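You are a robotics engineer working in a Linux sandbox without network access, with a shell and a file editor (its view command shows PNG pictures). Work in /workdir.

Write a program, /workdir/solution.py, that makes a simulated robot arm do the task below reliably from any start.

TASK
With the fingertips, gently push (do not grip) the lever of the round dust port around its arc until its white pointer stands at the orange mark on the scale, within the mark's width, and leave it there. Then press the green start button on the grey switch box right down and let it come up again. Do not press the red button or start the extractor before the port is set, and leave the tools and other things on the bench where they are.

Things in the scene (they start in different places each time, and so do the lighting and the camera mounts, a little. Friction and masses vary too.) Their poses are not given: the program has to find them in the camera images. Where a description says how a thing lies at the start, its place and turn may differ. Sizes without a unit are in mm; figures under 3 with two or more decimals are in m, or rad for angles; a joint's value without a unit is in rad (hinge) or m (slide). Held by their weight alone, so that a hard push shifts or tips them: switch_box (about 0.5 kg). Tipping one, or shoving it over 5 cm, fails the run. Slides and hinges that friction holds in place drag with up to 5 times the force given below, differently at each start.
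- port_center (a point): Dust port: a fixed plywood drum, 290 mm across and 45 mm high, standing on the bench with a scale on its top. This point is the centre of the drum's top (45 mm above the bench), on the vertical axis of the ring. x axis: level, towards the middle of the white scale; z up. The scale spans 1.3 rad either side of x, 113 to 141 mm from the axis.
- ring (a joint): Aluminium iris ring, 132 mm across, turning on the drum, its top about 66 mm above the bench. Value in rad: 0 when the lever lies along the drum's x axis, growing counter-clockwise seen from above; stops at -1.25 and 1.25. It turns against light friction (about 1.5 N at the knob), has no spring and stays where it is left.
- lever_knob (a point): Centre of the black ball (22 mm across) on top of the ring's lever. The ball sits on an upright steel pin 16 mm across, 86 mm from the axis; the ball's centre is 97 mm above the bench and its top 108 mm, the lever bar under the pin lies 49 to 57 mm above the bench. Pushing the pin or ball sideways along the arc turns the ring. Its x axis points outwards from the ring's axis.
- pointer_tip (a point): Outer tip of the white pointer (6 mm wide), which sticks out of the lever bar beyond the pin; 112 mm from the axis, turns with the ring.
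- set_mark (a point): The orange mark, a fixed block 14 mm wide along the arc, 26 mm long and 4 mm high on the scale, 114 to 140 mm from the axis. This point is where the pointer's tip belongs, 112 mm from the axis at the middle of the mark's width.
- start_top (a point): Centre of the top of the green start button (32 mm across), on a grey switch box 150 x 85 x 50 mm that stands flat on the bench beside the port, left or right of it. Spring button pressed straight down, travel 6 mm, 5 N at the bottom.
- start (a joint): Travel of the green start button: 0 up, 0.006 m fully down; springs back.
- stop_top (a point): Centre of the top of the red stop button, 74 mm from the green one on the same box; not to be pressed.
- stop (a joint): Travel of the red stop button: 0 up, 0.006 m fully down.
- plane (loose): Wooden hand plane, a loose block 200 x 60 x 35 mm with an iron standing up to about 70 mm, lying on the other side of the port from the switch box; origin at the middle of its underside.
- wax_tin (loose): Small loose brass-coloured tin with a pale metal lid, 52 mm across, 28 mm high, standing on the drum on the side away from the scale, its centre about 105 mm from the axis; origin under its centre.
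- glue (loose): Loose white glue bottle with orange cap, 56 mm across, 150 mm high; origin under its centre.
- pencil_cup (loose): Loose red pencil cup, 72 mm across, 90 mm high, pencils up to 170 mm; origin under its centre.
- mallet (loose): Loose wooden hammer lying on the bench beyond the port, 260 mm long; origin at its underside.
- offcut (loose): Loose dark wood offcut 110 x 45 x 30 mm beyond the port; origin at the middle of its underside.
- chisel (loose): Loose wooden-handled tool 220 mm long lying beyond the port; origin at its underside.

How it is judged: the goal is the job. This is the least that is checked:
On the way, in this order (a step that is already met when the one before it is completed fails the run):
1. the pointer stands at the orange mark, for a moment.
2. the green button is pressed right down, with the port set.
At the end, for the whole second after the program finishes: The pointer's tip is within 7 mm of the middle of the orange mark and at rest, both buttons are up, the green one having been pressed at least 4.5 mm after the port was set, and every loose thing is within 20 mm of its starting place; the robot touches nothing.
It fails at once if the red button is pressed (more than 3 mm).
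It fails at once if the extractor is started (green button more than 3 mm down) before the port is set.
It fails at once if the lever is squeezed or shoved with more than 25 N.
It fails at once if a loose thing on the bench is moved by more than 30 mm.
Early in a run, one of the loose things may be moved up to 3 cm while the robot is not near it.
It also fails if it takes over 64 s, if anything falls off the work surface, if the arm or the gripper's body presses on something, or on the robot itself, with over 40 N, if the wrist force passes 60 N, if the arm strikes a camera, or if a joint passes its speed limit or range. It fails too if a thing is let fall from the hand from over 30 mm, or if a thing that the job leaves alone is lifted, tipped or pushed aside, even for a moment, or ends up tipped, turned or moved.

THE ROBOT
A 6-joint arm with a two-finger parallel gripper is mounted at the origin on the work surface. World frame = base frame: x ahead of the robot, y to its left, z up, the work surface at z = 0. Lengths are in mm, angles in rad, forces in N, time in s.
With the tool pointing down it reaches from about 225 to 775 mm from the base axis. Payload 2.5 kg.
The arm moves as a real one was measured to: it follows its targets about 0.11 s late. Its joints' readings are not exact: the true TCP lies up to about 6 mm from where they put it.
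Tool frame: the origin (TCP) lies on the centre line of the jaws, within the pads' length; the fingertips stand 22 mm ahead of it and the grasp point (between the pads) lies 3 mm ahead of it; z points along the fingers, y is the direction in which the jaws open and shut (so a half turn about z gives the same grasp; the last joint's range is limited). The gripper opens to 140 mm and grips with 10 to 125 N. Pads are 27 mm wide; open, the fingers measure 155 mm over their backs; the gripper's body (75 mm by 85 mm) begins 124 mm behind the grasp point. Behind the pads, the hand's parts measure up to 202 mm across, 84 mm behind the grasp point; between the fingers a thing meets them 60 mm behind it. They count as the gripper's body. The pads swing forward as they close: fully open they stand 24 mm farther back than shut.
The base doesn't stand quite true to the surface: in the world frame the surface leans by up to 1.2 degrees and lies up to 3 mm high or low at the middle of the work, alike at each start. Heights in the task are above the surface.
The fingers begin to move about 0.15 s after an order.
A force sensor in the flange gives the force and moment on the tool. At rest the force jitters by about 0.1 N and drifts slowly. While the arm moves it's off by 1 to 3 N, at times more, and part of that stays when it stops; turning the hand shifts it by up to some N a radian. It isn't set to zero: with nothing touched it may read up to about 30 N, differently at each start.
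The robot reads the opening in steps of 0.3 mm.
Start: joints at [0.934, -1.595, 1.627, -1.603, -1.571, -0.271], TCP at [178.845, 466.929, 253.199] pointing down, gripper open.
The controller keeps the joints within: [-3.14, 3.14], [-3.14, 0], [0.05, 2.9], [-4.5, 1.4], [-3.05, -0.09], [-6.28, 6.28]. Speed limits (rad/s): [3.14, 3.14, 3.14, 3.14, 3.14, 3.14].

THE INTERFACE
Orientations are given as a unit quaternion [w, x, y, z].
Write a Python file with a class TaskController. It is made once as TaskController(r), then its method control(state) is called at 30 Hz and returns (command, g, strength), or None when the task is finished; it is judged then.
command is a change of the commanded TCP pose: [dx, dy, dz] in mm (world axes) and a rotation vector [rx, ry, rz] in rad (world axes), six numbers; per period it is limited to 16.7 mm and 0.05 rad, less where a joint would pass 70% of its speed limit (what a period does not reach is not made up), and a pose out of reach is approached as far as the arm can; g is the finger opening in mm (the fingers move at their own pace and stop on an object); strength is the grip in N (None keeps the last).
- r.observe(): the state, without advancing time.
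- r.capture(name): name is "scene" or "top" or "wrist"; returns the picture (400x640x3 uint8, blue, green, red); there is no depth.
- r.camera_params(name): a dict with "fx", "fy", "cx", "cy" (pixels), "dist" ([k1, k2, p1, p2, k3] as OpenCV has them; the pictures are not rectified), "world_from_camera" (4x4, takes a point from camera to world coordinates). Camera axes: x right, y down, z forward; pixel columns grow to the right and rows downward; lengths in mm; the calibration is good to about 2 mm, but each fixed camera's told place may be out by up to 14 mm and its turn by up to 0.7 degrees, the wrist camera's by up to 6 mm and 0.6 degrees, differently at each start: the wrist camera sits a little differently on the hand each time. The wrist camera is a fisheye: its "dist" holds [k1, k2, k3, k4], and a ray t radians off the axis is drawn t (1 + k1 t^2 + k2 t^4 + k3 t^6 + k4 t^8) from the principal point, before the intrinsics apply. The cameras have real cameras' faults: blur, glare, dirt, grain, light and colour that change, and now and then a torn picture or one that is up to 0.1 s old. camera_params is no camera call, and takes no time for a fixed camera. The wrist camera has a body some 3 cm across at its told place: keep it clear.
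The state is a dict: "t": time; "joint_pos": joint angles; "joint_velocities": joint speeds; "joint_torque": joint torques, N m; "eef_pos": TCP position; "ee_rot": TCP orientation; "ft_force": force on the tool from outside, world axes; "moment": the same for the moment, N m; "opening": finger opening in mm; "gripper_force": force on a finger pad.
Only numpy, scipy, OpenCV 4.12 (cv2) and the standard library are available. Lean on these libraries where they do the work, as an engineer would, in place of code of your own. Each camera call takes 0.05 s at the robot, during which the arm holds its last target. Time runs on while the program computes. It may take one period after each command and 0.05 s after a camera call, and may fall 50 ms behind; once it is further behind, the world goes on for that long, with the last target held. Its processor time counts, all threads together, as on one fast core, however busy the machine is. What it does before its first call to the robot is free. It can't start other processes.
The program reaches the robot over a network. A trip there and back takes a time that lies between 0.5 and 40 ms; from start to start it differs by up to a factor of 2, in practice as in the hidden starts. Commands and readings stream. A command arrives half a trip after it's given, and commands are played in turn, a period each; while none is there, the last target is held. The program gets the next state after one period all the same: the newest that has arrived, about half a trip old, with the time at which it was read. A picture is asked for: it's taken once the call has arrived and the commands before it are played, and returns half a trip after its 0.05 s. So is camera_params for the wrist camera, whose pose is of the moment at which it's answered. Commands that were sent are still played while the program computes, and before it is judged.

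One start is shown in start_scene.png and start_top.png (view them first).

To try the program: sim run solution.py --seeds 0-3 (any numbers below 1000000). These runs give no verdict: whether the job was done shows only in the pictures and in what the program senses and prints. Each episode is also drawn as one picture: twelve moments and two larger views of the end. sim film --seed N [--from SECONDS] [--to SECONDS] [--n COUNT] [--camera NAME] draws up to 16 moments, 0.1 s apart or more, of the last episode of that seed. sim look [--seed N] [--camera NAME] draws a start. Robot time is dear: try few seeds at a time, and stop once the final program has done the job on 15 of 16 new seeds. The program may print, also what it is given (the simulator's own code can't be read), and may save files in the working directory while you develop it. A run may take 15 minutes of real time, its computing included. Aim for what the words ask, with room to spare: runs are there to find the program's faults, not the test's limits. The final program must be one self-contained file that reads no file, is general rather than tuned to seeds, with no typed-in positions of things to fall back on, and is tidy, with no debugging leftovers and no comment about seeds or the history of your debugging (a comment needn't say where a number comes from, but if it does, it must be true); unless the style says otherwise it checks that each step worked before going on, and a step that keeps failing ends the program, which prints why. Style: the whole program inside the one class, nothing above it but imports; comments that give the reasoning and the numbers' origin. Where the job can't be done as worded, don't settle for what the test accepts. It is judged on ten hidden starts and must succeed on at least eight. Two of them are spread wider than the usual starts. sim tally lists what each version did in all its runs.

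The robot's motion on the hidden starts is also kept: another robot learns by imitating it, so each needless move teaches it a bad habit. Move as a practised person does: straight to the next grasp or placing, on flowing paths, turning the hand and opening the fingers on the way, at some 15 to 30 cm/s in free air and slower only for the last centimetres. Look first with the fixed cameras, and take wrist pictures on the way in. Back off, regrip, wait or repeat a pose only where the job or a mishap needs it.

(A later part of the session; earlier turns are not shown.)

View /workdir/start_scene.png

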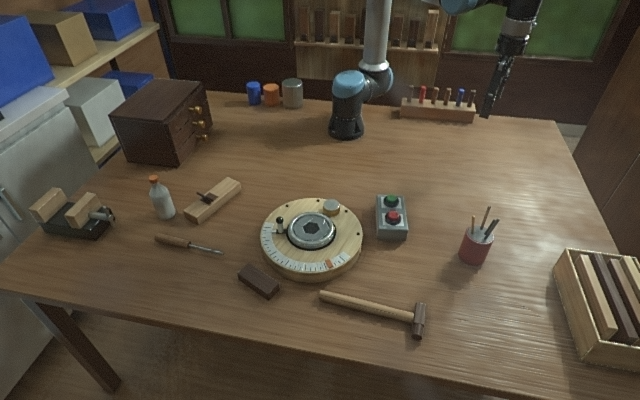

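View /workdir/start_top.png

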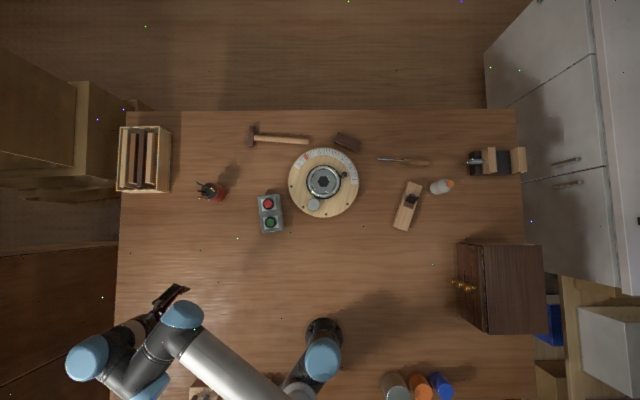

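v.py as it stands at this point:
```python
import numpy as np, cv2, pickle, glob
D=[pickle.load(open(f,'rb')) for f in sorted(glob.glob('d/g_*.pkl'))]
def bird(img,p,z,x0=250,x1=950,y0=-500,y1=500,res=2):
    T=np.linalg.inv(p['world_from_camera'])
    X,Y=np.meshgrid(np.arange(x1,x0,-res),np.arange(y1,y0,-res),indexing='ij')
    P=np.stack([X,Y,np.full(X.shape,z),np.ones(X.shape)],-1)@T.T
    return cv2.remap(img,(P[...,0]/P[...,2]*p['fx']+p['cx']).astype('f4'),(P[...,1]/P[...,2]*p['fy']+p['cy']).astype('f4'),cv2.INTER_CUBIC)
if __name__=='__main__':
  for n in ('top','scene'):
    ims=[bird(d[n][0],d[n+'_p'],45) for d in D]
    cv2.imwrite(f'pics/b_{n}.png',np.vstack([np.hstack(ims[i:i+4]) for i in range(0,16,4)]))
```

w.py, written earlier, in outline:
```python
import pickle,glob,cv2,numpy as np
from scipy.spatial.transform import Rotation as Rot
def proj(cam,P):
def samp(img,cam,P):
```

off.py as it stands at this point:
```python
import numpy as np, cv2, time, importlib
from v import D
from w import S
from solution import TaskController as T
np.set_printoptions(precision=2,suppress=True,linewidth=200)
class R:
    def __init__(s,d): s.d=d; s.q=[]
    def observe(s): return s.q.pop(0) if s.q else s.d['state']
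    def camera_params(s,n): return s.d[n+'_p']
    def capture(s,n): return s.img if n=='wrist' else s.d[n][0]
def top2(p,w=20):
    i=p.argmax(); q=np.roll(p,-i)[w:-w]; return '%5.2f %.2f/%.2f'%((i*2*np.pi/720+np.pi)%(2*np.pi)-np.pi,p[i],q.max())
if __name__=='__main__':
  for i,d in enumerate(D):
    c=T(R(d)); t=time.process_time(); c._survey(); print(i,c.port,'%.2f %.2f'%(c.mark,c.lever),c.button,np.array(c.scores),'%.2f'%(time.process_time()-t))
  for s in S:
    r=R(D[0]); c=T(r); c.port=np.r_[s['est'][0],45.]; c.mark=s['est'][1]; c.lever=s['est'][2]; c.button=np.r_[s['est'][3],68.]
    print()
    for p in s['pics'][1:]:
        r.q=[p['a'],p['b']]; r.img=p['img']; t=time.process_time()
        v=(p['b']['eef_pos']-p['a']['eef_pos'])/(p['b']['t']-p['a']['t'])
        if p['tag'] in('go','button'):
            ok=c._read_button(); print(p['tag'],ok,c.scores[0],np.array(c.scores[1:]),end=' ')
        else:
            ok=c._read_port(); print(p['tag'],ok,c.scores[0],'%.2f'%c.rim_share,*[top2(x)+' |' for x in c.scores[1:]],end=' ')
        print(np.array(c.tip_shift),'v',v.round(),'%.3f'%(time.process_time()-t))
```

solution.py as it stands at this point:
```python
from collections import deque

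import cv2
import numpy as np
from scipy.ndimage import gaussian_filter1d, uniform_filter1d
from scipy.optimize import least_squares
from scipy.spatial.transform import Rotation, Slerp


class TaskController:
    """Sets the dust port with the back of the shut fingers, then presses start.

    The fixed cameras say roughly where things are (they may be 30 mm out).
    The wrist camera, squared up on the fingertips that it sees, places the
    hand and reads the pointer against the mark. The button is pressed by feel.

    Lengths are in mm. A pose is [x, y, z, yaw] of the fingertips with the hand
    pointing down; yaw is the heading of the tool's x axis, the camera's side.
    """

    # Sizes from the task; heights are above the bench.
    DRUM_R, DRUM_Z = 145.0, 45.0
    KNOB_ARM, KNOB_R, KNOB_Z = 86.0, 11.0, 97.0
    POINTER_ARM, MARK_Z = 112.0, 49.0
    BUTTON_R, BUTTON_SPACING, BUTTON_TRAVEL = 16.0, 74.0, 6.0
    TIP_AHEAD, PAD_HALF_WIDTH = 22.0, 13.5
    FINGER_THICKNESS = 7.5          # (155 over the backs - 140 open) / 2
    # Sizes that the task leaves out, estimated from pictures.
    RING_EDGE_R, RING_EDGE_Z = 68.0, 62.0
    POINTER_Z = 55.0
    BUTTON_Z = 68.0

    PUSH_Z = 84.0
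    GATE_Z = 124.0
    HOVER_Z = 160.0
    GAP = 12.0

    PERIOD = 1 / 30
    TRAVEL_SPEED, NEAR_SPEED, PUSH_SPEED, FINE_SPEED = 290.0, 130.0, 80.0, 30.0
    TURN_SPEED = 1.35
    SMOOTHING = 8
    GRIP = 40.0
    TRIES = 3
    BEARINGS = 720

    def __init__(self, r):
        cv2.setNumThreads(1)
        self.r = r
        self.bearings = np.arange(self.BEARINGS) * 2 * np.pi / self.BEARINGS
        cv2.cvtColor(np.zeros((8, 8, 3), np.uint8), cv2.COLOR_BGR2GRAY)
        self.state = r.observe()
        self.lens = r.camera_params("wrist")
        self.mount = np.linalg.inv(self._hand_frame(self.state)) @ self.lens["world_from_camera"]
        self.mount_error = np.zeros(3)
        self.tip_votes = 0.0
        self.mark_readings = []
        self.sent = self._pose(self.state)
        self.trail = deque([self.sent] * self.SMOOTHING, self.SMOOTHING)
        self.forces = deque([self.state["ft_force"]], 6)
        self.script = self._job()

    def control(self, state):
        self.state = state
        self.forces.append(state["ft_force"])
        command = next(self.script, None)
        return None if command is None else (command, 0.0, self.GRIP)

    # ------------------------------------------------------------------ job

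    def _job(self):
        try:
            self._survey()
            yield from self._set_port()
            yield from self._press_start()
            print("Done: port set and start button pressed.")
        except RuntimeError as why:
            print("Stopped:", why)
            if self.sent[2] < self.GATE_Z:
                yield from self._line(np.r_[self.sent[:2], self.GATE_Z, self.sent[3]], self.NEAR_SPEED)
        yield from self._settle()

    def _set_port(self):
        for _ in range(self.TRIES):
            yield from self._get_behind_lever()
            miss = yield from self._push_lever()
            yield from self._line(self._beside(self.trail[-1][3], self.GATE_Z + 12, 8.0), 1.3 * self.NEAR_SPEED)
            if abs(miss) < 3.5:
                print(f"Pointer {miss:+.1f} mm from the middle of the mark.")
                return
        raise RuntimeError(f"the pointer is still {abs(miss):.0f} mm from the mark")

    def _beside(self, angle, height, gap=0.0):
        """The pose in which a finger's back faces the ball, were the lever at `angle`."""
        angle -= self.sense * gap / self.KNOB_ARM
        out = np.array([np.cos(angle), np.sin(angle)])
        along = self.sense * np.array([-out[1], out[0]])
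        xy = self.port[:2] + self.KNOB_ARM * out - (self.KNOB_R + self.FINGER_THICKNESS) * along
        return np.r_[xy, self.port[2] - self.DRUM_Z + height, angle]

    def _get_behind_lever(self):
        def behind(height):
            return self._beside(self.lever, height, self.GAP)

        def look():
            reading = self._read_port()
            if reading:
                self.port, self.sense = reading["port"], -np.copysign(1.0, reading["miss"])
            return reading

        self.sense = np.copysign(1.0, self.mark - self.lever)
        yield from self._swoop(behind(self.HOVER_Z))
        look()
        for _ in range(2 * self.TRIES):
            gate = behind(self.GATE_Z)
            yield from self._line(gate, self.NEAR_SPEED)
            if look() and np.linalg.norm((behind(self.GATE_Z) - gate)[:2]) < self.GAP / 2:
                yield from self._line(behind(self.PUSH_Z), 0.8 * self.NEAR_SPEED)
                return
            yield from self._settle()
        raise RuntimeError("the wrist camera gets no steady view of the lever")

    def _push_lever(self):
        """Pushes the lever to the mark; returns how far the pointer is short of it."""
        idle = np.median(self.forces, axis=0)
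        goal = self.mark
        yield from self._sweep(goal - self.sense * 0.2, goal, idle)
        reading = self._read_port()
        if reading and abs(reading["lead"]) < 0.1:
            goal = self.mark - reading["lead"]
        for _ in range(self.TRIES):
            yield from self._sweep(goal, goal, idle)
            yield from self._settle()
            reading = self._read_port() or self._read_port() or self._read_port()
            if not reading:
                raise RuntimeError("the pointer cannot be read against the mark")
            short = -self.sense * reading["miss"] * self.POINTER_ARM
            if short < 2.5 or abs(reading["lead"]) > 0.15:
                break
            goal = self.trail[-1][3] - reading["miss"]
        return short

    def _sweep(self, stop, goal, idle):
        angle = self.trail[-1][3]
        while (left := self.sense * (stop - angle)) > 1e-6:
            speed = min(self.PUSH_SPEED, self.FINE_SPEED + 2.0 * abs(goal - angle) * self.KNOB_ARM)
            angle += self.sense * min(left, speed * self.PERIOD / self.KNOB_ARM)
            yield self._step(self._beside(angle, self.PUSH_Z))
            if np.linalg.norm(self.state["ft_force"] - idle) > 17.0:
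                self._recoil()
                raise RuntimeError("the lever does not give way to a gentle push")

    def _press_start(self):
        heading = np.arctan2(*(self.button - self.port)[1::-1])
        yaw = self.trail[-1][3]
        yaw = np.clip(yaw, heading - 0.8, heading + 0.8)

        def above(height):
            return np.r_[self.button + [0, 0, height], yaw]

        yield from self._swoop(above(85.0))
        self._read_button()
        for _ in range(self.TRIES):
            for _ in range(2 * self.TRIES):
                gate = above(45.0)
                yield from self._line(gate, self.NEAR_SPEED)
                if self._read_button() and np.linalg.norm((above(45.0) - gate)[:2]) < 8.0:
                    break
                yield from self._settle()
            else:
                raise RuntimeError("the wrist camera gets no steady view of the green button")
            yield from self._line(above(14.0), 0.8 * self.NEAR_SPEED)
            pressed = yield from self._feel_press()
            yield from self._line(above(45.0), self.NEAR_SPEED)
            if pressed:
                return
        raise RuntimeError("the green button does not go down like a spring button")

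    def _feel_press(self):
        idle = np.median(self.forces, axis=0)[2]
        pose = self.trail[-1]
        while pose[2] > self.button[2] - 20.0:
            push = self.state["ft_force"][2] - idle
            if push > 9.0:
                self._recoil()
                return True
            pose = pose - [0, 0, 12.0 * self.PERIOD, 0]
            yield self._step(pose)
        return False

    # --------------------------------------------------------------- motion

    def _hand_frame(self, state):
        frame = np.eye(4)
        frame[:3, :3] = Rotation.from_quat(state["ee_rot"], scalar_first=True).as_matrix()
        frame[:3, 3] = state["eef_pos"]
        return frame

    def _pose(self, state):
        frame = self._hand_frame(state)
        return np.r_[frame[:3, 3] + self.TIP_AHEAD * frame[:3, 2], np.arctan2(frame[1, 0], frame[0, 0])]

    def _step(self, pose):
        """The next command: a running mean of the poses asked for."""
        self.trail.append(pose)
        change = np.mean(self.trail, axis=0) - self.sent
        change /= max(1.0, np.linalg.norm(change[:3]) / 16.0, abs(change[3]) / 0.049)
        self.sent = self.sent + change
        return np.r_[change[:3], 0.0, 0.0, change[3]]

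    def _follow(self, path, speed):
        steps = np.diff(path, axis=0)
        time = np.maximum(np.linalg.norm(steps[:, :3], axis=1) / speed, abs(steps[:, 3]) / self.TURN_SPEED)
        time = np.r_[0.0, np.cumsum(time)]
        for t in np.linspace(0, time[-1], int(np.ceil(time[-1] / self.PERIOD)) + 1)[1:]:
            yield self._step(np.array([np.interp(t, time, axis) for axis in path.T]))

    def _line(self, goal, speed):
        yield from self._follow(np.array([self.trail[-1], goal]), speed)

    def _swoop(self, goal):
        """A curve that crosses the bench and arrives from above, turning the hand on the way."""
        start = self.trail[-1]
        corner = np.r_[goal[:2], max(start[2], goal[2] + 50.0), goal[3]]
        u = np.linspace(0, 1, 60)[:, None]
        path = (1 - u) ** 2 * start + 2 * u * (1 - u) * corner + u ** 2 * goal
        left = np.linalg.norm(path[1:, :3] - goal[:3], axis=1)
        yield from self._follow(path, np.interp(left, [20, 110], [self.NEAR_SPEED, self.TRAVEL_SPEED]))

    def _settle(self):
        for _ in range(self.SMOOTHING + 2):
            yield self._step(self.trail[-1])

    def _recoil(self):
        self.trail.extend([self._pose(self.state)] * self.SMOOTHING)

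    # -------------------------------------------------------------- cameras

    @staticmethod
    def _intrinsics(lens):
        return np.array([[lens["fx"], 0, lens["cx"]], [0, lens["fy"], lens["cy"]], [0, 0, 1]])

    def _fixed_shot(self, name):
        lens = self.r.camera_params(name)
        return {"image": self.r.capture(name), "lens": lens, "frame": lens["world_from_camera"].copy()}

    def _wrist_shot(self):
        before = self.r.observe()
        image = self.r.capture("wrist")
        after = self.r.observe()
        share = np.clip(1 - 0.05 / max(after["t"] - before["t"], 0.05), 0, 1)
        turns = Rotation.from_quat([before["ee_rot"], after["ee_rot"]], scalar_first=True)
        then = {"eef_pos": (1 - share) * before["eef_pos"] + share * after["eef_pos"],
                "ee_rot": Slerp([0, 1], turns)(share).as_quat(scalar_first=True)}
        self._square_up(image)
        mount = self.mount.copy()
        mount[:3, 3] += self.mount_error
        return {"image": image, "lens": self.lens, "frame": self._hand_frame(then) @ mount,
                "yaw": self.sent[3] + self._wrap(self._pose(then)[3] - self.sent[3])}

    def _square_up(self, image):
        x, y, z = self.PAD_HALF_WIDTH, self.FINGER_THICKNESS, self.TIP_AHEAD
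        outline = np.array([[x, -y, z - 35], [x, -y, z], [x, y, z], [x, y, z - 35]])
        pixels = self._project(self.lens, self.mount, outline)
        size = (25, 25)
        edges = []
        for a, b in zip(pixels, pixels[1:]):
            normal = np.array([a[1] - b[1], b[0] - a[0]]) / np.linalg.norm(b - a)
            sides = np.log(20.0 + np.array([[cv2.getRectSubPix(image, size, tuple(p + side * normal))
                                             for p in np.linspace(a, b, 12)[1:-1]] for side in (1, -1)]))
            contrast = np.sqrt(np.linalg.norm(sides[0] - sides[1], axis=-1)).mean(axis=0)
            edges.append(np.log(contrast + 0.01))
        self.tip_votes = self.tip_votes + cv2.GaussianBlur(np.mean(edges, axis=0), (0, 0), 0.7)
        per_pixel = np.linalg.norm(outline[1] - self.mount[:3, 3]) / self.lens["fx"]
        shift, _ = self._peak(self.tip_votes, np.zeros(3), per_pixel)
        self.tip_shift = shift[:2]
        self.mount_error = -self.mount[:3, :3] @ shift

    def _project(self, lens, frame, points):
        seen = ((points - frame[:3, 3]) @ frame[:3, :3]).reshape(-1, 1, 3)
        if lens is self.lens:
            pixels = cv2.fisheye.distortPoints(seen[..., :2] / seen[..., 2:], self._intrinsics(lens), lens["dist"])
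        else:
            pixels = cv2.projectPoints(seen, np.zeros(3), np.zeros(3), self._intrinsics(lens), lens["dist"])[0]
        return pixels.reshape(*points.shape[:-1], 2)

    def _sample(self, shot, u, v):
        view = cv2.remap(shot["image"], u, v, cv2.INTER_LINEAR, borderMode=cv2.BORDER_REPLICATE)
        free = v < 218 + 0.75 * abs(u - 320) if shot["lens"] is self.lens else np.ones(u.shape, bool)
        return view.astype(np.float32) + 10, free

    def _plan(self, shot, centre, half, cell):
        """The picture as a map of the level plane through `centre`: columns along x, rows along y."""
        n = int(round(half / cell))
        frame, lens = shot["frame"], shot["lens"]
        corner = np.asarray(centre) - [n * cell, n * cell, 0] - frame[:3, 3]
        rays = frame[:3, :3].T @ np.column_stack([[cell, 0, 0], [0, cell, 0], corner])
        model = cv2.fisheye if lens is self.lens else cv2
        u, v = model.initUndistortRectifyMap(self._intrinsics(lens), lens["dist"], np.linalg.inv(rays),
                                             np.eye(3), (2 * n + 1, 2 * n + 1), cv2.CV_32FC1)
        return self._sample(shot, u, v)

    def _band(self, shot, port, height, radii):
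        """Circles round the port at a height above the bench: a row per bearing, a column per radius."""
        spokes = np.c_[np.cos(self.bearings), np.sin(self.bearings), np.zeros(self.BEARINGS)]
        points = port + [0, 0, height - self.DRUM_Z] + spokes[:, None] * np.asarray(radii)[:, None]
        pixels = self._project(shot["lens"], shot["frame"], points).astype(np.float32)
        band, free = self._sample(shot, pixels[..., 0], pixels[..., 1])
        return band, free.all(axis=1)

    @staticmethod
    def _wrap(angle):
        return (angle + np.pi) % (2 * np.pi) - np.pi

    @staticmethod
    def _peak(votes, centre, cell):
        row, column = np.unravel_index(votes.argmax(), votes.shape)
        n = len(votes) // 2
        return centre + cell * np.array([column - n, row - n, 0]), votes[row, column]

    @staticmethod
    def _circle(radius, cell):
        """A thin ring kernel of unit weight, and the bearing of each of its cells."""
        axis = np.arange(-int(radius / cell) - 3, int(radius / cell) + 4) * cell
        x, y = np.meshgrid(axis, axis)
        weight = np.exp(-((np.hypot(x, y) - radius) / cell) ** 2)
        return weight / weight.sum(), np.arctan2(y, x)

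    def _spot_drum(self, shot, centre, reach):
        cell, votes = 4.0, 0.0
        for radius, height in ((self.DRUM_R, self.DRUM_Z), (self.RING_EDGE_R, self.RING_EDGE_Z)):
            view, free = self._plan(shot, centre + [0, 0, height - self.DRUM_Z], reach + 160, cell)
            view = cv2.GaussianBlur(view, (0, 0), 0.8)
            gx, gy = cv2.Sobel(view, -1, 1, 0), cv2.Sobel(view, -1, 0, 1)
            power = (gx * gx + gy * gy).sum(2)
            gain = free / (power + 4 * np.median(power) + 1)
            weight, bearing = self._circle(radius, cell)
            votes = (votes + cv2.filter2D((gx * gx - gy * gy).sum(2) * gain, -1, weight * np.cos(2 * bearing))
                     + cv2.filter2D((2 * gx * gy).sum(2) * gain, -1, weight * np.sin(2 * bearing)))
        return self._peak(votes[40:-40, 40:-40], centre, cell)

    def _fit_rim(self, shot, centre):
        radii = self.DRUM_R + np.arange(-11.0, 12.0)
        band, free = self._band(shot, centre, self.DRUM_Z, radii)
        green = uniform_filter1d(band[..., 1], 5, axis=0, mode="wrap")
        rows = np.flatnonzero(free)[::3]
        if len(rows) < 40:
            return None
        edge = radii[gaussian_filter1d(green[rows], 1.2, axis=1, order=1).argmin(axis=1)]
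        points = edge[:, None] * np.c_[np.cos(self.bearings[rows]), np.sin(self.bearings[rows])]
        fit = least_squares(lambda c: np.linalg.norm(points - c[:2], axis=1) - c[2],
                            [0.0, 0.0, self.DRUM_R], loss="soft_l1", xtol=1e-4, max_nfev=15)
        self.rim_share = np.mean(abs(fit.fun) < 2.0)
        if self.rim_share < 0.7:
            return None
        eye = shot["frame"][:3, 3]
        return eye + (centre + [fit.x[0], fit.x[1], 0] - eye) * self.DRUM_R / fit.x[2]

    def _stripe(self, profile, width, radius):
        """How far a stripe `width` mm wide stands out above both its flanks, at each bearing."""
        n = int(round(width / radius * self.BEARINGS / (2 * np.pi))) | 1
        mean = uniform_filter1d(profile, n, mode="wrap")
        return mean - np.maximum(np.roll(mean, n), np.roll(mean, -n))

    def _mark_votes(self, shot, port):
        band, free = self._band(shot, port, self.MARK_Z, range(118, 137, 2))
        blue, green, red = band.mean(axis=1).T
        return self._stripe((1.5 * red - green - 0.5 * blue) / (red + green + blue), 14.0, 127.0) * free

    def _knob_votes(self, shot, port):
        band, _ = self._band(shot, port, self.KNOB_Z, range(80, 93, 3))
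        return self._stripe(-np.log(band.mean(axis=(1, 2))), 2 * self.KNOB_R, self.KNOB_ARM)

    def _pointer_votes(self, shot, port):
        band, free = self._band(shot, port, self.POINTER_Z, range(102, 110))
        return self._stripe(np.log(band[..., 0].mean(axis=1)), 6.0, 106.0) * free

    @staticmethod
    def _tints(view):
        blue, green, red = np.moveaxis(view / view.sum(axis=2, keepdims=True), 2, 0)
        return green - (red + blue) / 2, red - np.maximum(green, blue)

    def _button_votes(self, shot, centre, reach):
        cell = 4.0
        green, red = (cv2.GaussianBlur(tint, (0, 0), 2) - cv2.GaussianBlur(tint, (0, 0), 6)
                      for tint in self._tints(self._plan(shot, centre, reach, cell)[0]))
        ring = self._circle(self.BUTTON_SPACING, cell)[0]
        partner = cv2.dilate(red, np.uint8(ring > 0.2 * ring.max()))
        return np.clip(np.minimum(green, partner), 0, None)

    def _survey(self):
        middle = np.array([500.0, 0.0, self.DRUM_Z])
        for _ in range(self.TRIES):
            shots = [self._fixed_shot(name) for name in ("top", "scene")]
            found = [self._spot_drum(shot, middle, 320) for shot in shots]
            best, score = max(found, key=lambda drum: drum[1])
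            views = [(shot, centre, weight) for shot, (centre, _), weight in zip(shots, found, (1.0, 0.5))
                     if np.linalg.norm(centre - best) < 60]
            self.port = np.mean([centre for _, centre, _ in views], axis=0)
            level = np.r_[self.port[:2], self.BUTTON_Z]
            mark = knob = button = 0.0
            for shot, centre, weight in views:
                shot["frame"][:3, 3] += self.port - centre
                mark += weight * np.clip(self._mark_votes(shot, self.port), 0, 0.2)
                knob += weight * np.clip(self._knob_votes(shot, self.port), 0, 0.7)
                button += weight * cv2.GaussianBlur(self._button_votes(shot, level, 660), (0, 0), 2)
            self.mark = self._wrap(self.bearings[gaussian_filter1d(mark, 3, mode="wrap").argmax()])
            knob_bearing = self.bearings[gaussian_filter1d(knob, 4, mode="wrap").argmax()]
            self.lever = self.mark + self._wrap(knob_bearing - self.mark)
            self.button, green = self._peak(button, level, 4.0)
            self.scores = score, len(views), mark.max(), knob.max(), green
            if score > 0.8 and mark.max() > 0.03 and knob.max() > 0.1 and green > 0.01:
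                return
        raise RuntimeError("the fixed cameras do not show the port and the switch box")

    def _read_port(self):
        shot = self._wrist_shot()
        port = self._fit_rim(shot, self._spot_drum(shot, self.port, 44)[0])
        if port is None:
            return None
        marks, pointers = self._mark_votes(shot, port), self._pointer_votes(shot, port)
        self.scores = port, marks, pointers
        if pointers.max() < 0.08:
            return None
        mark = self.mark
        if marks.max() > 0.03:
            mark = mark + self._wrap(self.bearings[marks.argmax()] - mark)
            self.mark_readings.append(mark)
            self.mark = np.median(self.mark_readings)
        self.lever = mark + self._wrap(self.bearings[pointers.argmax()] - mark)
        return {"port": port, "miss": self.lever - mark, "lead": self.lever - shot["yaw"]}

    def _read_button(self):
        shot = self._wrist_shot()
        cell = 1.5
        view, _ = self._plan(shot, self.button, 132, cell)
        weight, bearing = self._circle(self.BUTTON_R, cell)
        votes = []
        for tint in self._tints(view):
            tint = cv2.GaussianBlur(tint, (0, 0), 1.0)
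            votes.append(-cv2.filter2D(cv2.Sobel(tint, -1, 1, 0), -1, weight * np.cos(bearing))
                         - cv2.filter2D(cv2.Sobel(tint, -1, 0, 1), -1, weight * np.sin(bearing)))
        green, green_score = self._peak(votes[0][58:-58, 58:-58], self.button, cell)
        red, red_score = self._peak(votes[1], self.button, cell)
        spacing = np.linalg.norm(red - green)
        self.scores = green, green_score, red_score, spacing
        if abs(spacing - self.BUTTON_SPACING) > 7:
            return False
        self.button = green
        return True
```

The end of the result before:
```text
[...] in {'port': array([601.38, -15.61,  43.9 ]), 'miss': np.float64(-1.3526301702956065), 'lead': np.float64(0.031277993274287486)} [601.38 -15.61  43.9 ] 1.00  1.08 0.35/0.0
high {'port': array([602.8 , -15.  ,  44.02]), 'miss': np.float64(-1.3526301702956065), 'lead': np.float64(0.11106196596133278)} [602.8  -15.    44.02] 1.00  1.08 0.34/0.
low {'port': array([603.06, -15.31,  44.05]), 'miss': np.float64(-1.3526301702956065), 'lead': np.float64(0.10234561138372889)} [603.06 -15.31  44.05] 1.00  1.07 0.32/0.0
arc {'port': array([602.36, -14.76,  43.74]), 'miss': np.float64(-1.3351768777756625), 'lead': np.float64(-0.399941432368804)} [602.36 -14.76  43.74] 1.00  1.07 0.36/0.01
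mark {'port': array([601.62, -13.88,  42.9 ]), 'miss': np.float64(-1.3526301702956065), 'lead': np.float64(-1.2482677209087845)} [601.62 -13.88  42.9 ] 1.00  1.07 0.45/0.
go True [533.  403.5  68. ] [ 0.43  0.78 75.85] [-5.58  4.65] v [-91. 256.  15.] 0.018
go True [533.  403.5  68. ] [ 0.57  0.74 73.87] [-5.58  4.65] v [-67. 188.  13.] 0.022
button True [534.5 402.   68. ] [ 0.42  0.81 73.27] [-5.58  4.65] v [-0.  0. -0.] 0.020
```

```bash
cd /workdir; sed -i "s/ok=c._read_port(); print(p\['tag'\],ok,/ok=bool(c._read_port()); print(p['tag'],ok,/" off.py; python3 off.py | sed -n 18,26p; sim run dev.py --seeds 1
```

```text
in False [528.84  54.25  47.28] 0.94  0.14 0.13/0.04 |  0.65 0.03/0.03 | [0.   6.52] v [ 155. -213.  -23.] 0.032
in True [534.82  45.09  46.96] 1.00  0.11 0.08/0.02 | -1.19 0.20/0.04 | [0.   5.58] v [ 123. -169.  -19.] 0.029
in True [529.95  53.45  47.33] 1.00  0.16 0.08/0.02 | -1.14 0.25/0.04 | [0.   5.58] v [  77. -107.  -12.] 0.029
high True [532.79  48.43  45.28] 1.00  0.16 0.10/0.02 | -1.14 0.22/0.04 | [ 0.93 11.17] v [ 0. -0.  0.] 0.029
low True [529.84  53.19  45.92] 1.00  0.16 0.11/0.00 | -1.14 0.26/0.04 | [0.   5.58] v [ 0. -0.  0.] 0.032
arc True [529.88  54.65  46.29] 1.00  0.17 0.14/0.01 | -1.13 0.15/0.05 | [0.   5.58] v [92. 95.  0.] 0.030
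mark True [529.3   55.87  46.18] 1.00  0.16 0.10/0.01 | -1.14 0.20/0.04 | [0.   5.58] v [ 0. -0.  0.] 0.029
go True [ 427.  -319.5   68. ] [ 0.17  0.45 72.25] [0.   5.58] v [-146. -284.   14.] 0.018
go True [ 425.5 -321.    68. ] [ 0.26  0.41 72.14] [0.   5.58] v [-105. -204.   10.] 0.021
seed 1: stopped at 3.94 s: the force at the wrist passed 60 N (3.94 s, 0.07 s of it while the program computed)
  peaks (forces smoothed over 0.04 s; joint_speed as a share of its limit): {'wrist_N': 64.07, 'joint_speed': 0.21}
  printed:
    port 3.07 (+0.000) (array([614.3,  -1.9,  42.6]), 'miss -152.5 lead 0.132 mark 1.082') [  9.1 -11.2   2. ]
    port 3.47 (+0.000) (array([615.8,  -2.6,  41.7]), 'miss -151.5 lead 0.169 mark 1.082') [ 10.9 -11.2   2.4]
    Stopped: the lever does not give way to a gentle push
seed 1 drawn, picture: /workdir/pics/film_21_1.png
1 run
```

```bash
cd /workdir; cat > o.py <<'E'
from v import D
from w import *
rows=[]
for d in D:
    st=d['state'];R=Rot.from_quat(st['ee_rot'],scalar_first=True).as_matrix(); cam=d['wrist_p']; o=[]
    for sg,u0 in((-1,200),(1,385)):
        im=cv2.resize(d['wrist'][0][220:290,u0:u0+60],None,fx=4,fy=4,interpolation=cv2.INTER_CUBIC)
        im=(255*(im/255.)**.7).astype('u1')
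        for x,y,z in[(13.5,70,-2),(13.5,77.5,-2),(-13.5,70,-2),(13.5,70,-42),(13.5,77.5,-42),(-13.5,70,-42)]:
            u,v=proj(cam,st['eef_pos']+R@[x,sg*y,z]); cv2.circle(im,(int((u-u0+.5)*4),int((v-220+.5)*4)),2,(0,255,0),-1)
        o.append(im)
    rows.append(np.hstack(o))
cv2.imwrite('pics/o.png',np.vstack([np.hstack(rows[i:i+4]) for i in range(0,16,4)]))
E
python3 o.py
```

View /workdir/pics/o.png

View /workdir/pics/film_21_1.png

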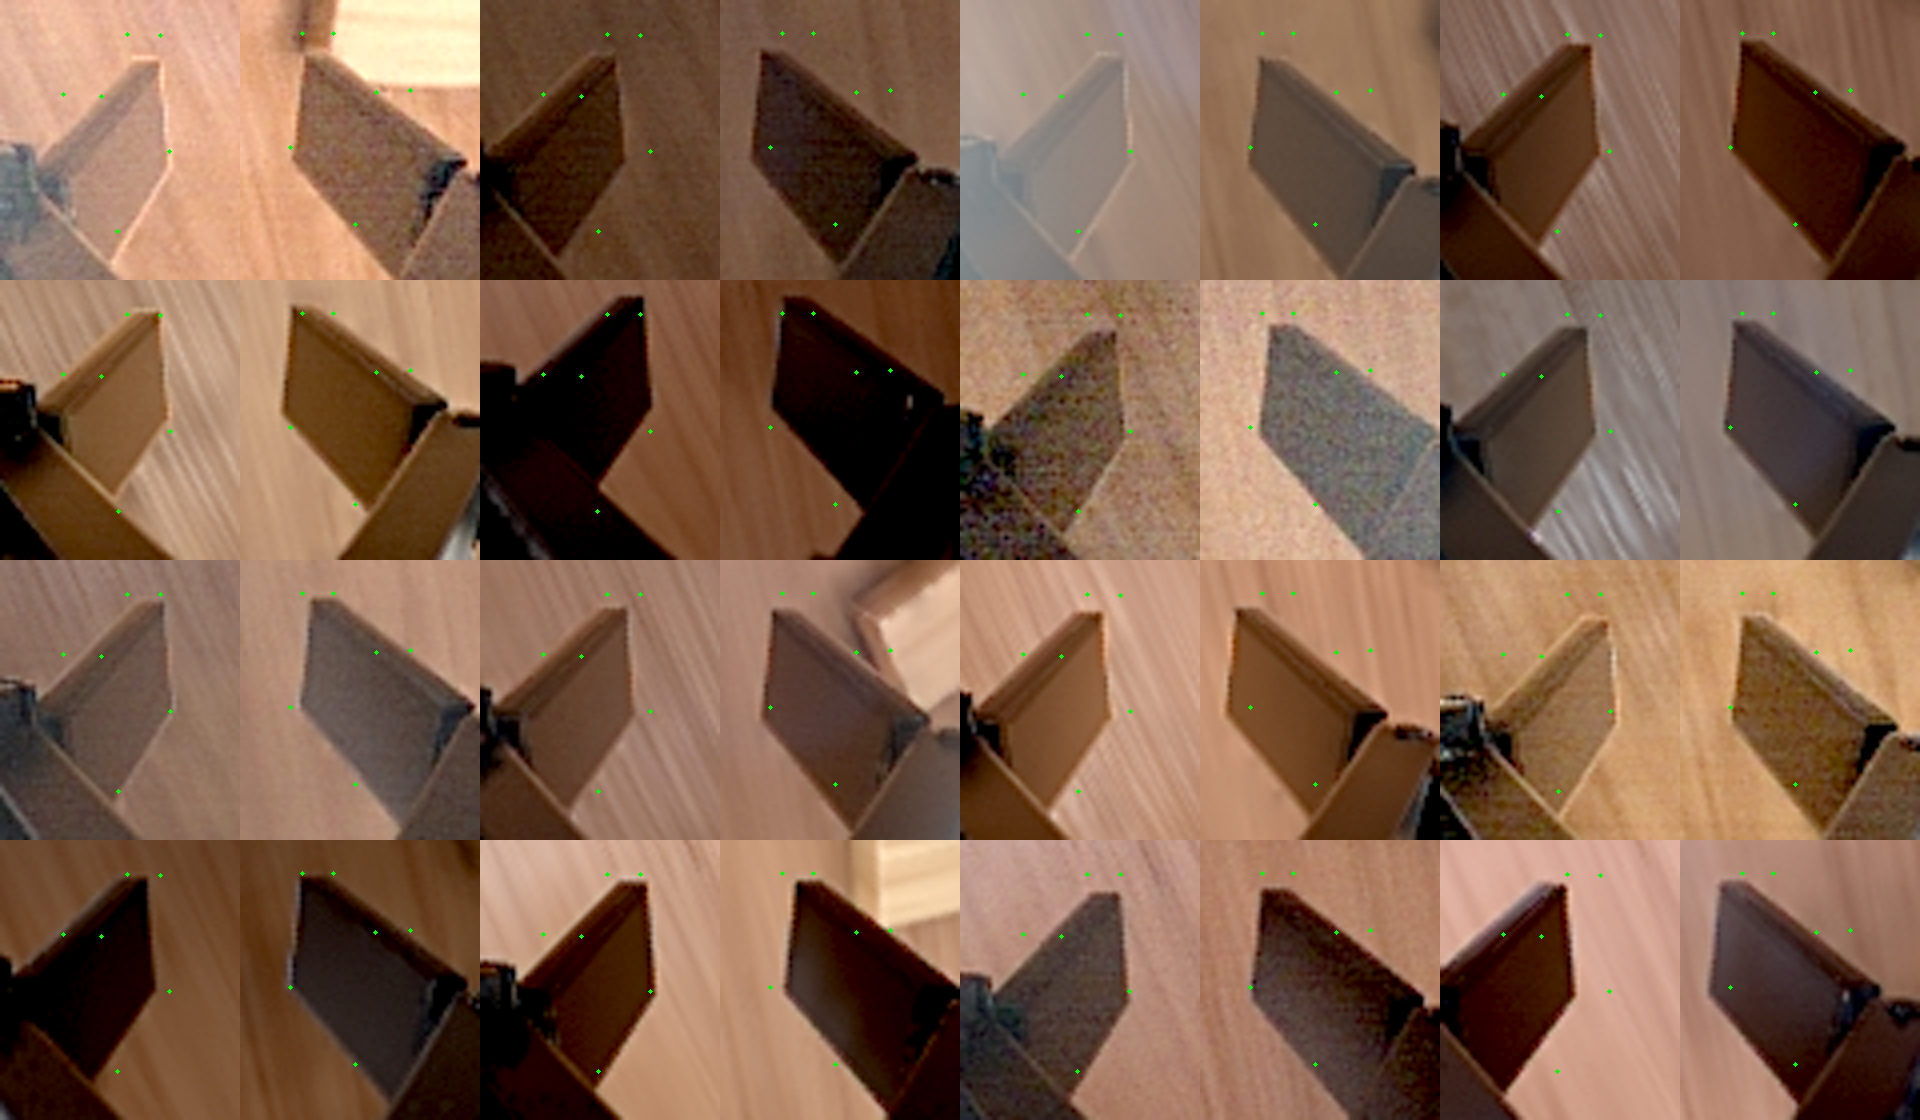

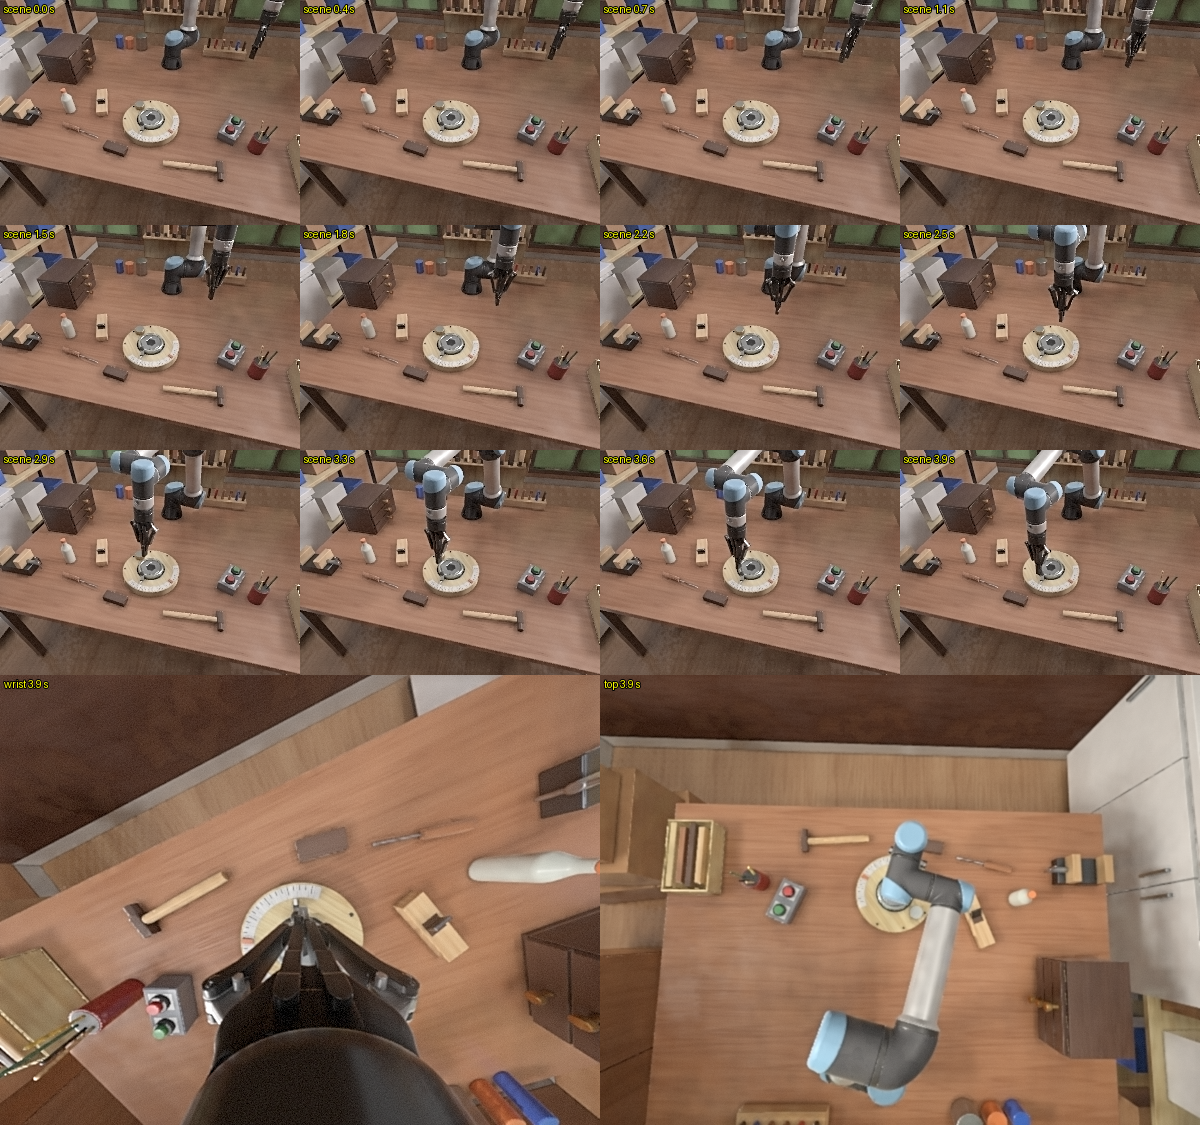

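```bash
cd /workdir; cat > ed.py <<'E'
import re
class Ed:
    def __init__(e): e.s=open('solution.py').read()
    def rep(e,name,new):
        m=re.search(r'(    @staticmethod\n)?    def %s\(.*?(?=\n    (def |@static|# ---)|\Z)'%name,e.s,re.S)
        e.s=e.s[:m.start()]+new.strip('\n')+'\n'+e.s[m.end():]
    def sub(e,a,b):
        assert e.s.count(a)==1,(a,e.s.count(a)); e.s=e.s.replace(a,b)
    def save(e): open('solution.py','w').write(e.s)
E
python3 - <<'E'
from ed import Ed
e=Ed()
e.rep('_square_up','''
    def _square_up(self):
        """Corrects the wrist camera's told place on the hand from where it sees the open pads."""
        x, y, z = self.PAD_HALF_WIDTH - 1.0, self.state["opening"] / 2, self.TIP_AHEAD - 24.0
        back = y + self.FINGER_THICKNESS
        outline = np.array([[x, back, z - 40], [x, back, z], [x, y, z], [-x, y, z], [-x, y, z - 30]])
        points, normals = [], []
        for side in (1, -1):
            corners = outline * [1, side, 1]
            pixels = self._project(self.lens, self.mount, corners)
            for a, b, along in zip(corners, corners[1:], np.diff(pixels, axis=0)):
                points.extend(np.linspace(a, b, 8)[1:-1])
                normals.extend(6 * [side * np.array([-along[1], along[0]]) / np.linalg.norm(along)])
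        points, normals = np.array(points), np.array(normals)

        def match(errors):
            pixels = self._project(self.lens, self.mount, points - errors[:, None]).astype(np.float32)
            slope = cv2.remap(slopes, pixels, None, cv2.INTER_LINEAR)
            scores = np.tanh((slope * normals).sum(axis=2) / 0.05).mean(axis=1)
            return errors[scores.argmax()], scores.max()

        for _ in range(self.TRIES):
            grey = cv2.cvtColor(self.r.capture("wrist"), cv2.COLOR_BGR2GRAY)
            grey = cv2.GaussianBlur(cv2.log(np.float32(grey) + 20), (0, 0), 1.0)
            slopes = cv2.merge([cv2.Sobel(grey, -1, 1, 0), cv2.Sobel(grey, -1, 0, 1)]) / 8
            rough, _ = match(np.mgrid[-10.5:11:1.5, -10.5:11:1.5, -6:7:3].reshape(3, -1).T)
            error, score = match(rough + np.mgrid[-1:1.1:0.5, -1:1.1:0.5, -2:3].reshape(3, -1).T)
            self.scores = error, score
            if score > 0.3:
                self.mount[:3, 3] += error
                return
''')
e.sub('''        self._square_up(image)
        mount = self.mount.copy()
        mount[:3, 3] += self.mount_error
''','')
e.sub('@ mount,','@ self.mount,')
e.sub('''        self.mount_error = np.zeros(3)
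        self.tip_votes = 0.0
''','')
e.sub("            self._survey()\n","            self._survey()\n            self._square_up()\n")
e.save()
E
cat > off2.py <<'E'
from off import *
E_=[]
for i,d in enumerate(D):
    o=[]
    for k in (0,1):
        r=R(d); r.img=d['wrist'][k]; c=T(r); t=time.process_time(); c._square_up(); o+=[c.scores[0],round(c.scores[1],2)]
    E_.append(o[0]); print(i,*o,'%.3f'%(time.process_time()-t))
print(np.mean(E_,0),np.std(E_,0))
for s,i in zip(S,(0,3,2,1)):
    r=R(D[i]); r.img=D[i]['wrist'][0]; c=T(r); c._square_up(); c.port=np.r_[s['est'][0],45.]; c.mark=s['est'][1]; c.lever=s['est'][2]
    print(i)
    for p in s['pics']:
        if p['tag'] in('high','low','mark'):
            r.q=[p['a'],p['b']]; r.img=p['img']; print(c._read_port()['port'],end=' ')
    print()
E
python3 off2.py
```

```text
0 [4.5 0.  3. ] 0.88 [4.5 0.  3. ] 0.88 0.020
1 [4. 5. 2.] 0.99 [4. 5. 2.] 0.99 0.022
2 [5.  0.5 1. ] 0.78 [ 5.5  1.  -1. ] 0.78 0.020
3 [1.  1.5 3. ] 1.0 [1.  1.5 3. ] 1.0 0.021
4 [ 0.5  1.  -4. ] 0.98 [ 0.5  1.  -4. ] 0.98 0.021
5 [-3.5 -1.  -3. ] 1.0 [-3.5 -1.  -3. ] 1.0 0.026
6 [1.5 0.  4. ] 0.99 [1.5 0.  5. ] 0.99 0.019
7 [1.5 2.5 2. ] 1.0 [1.5 2.5 2. ] 1.0 0.020
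8 [ 1. -1.  2.] 0.95 [ 1. -1.  2.] 0.95 0.020
9 [3.5 3.5 1. ] 0.99 [3.5 3.5 1. ] 0.99 0.023
10 [ 4.  5. -2.] 1.0 [ 4.  5. -2.] 1.0 0.027
11 [ 6.5 -0.5 -2. ] 0.92 [ 6.5 -0.5 -2. ] 0.93 0.025
12 [-1.  1.  4.] 1.0 [-1.  1.  4.] 1.0 0.021
13 [ 0.5 -2.   3. ] 1.0 [ 0.5 -2.   3. ] 1.0 0.020
14 [ 3.5  0.  -1. ] 1.0 [ 3.5  0.  -1. ] 1.0 0.019
15 [0.5 6.5 2. ] 1.0 [0.5 6.5 2. ] 1.0 0.019
[2.06 1.38 0.94] [2.46 2.39 2.46]
0
[529.76  54.19  44.76] [529.45  53.99  44.14] [528.36  55.75  44.31] 
3
[536.62   0.21  43.47] [536.8   -0.15  43.9 ] [534.85  -0.21  45.15] 
2
[543.14  43.95  42.35] [543.35  43.89  42.39] [543.78  44.18  42.54] 
1
[602.32 -14.26  42.82] [602.45 -14.48  43.26] [600.84 -14.05  41.69]
```

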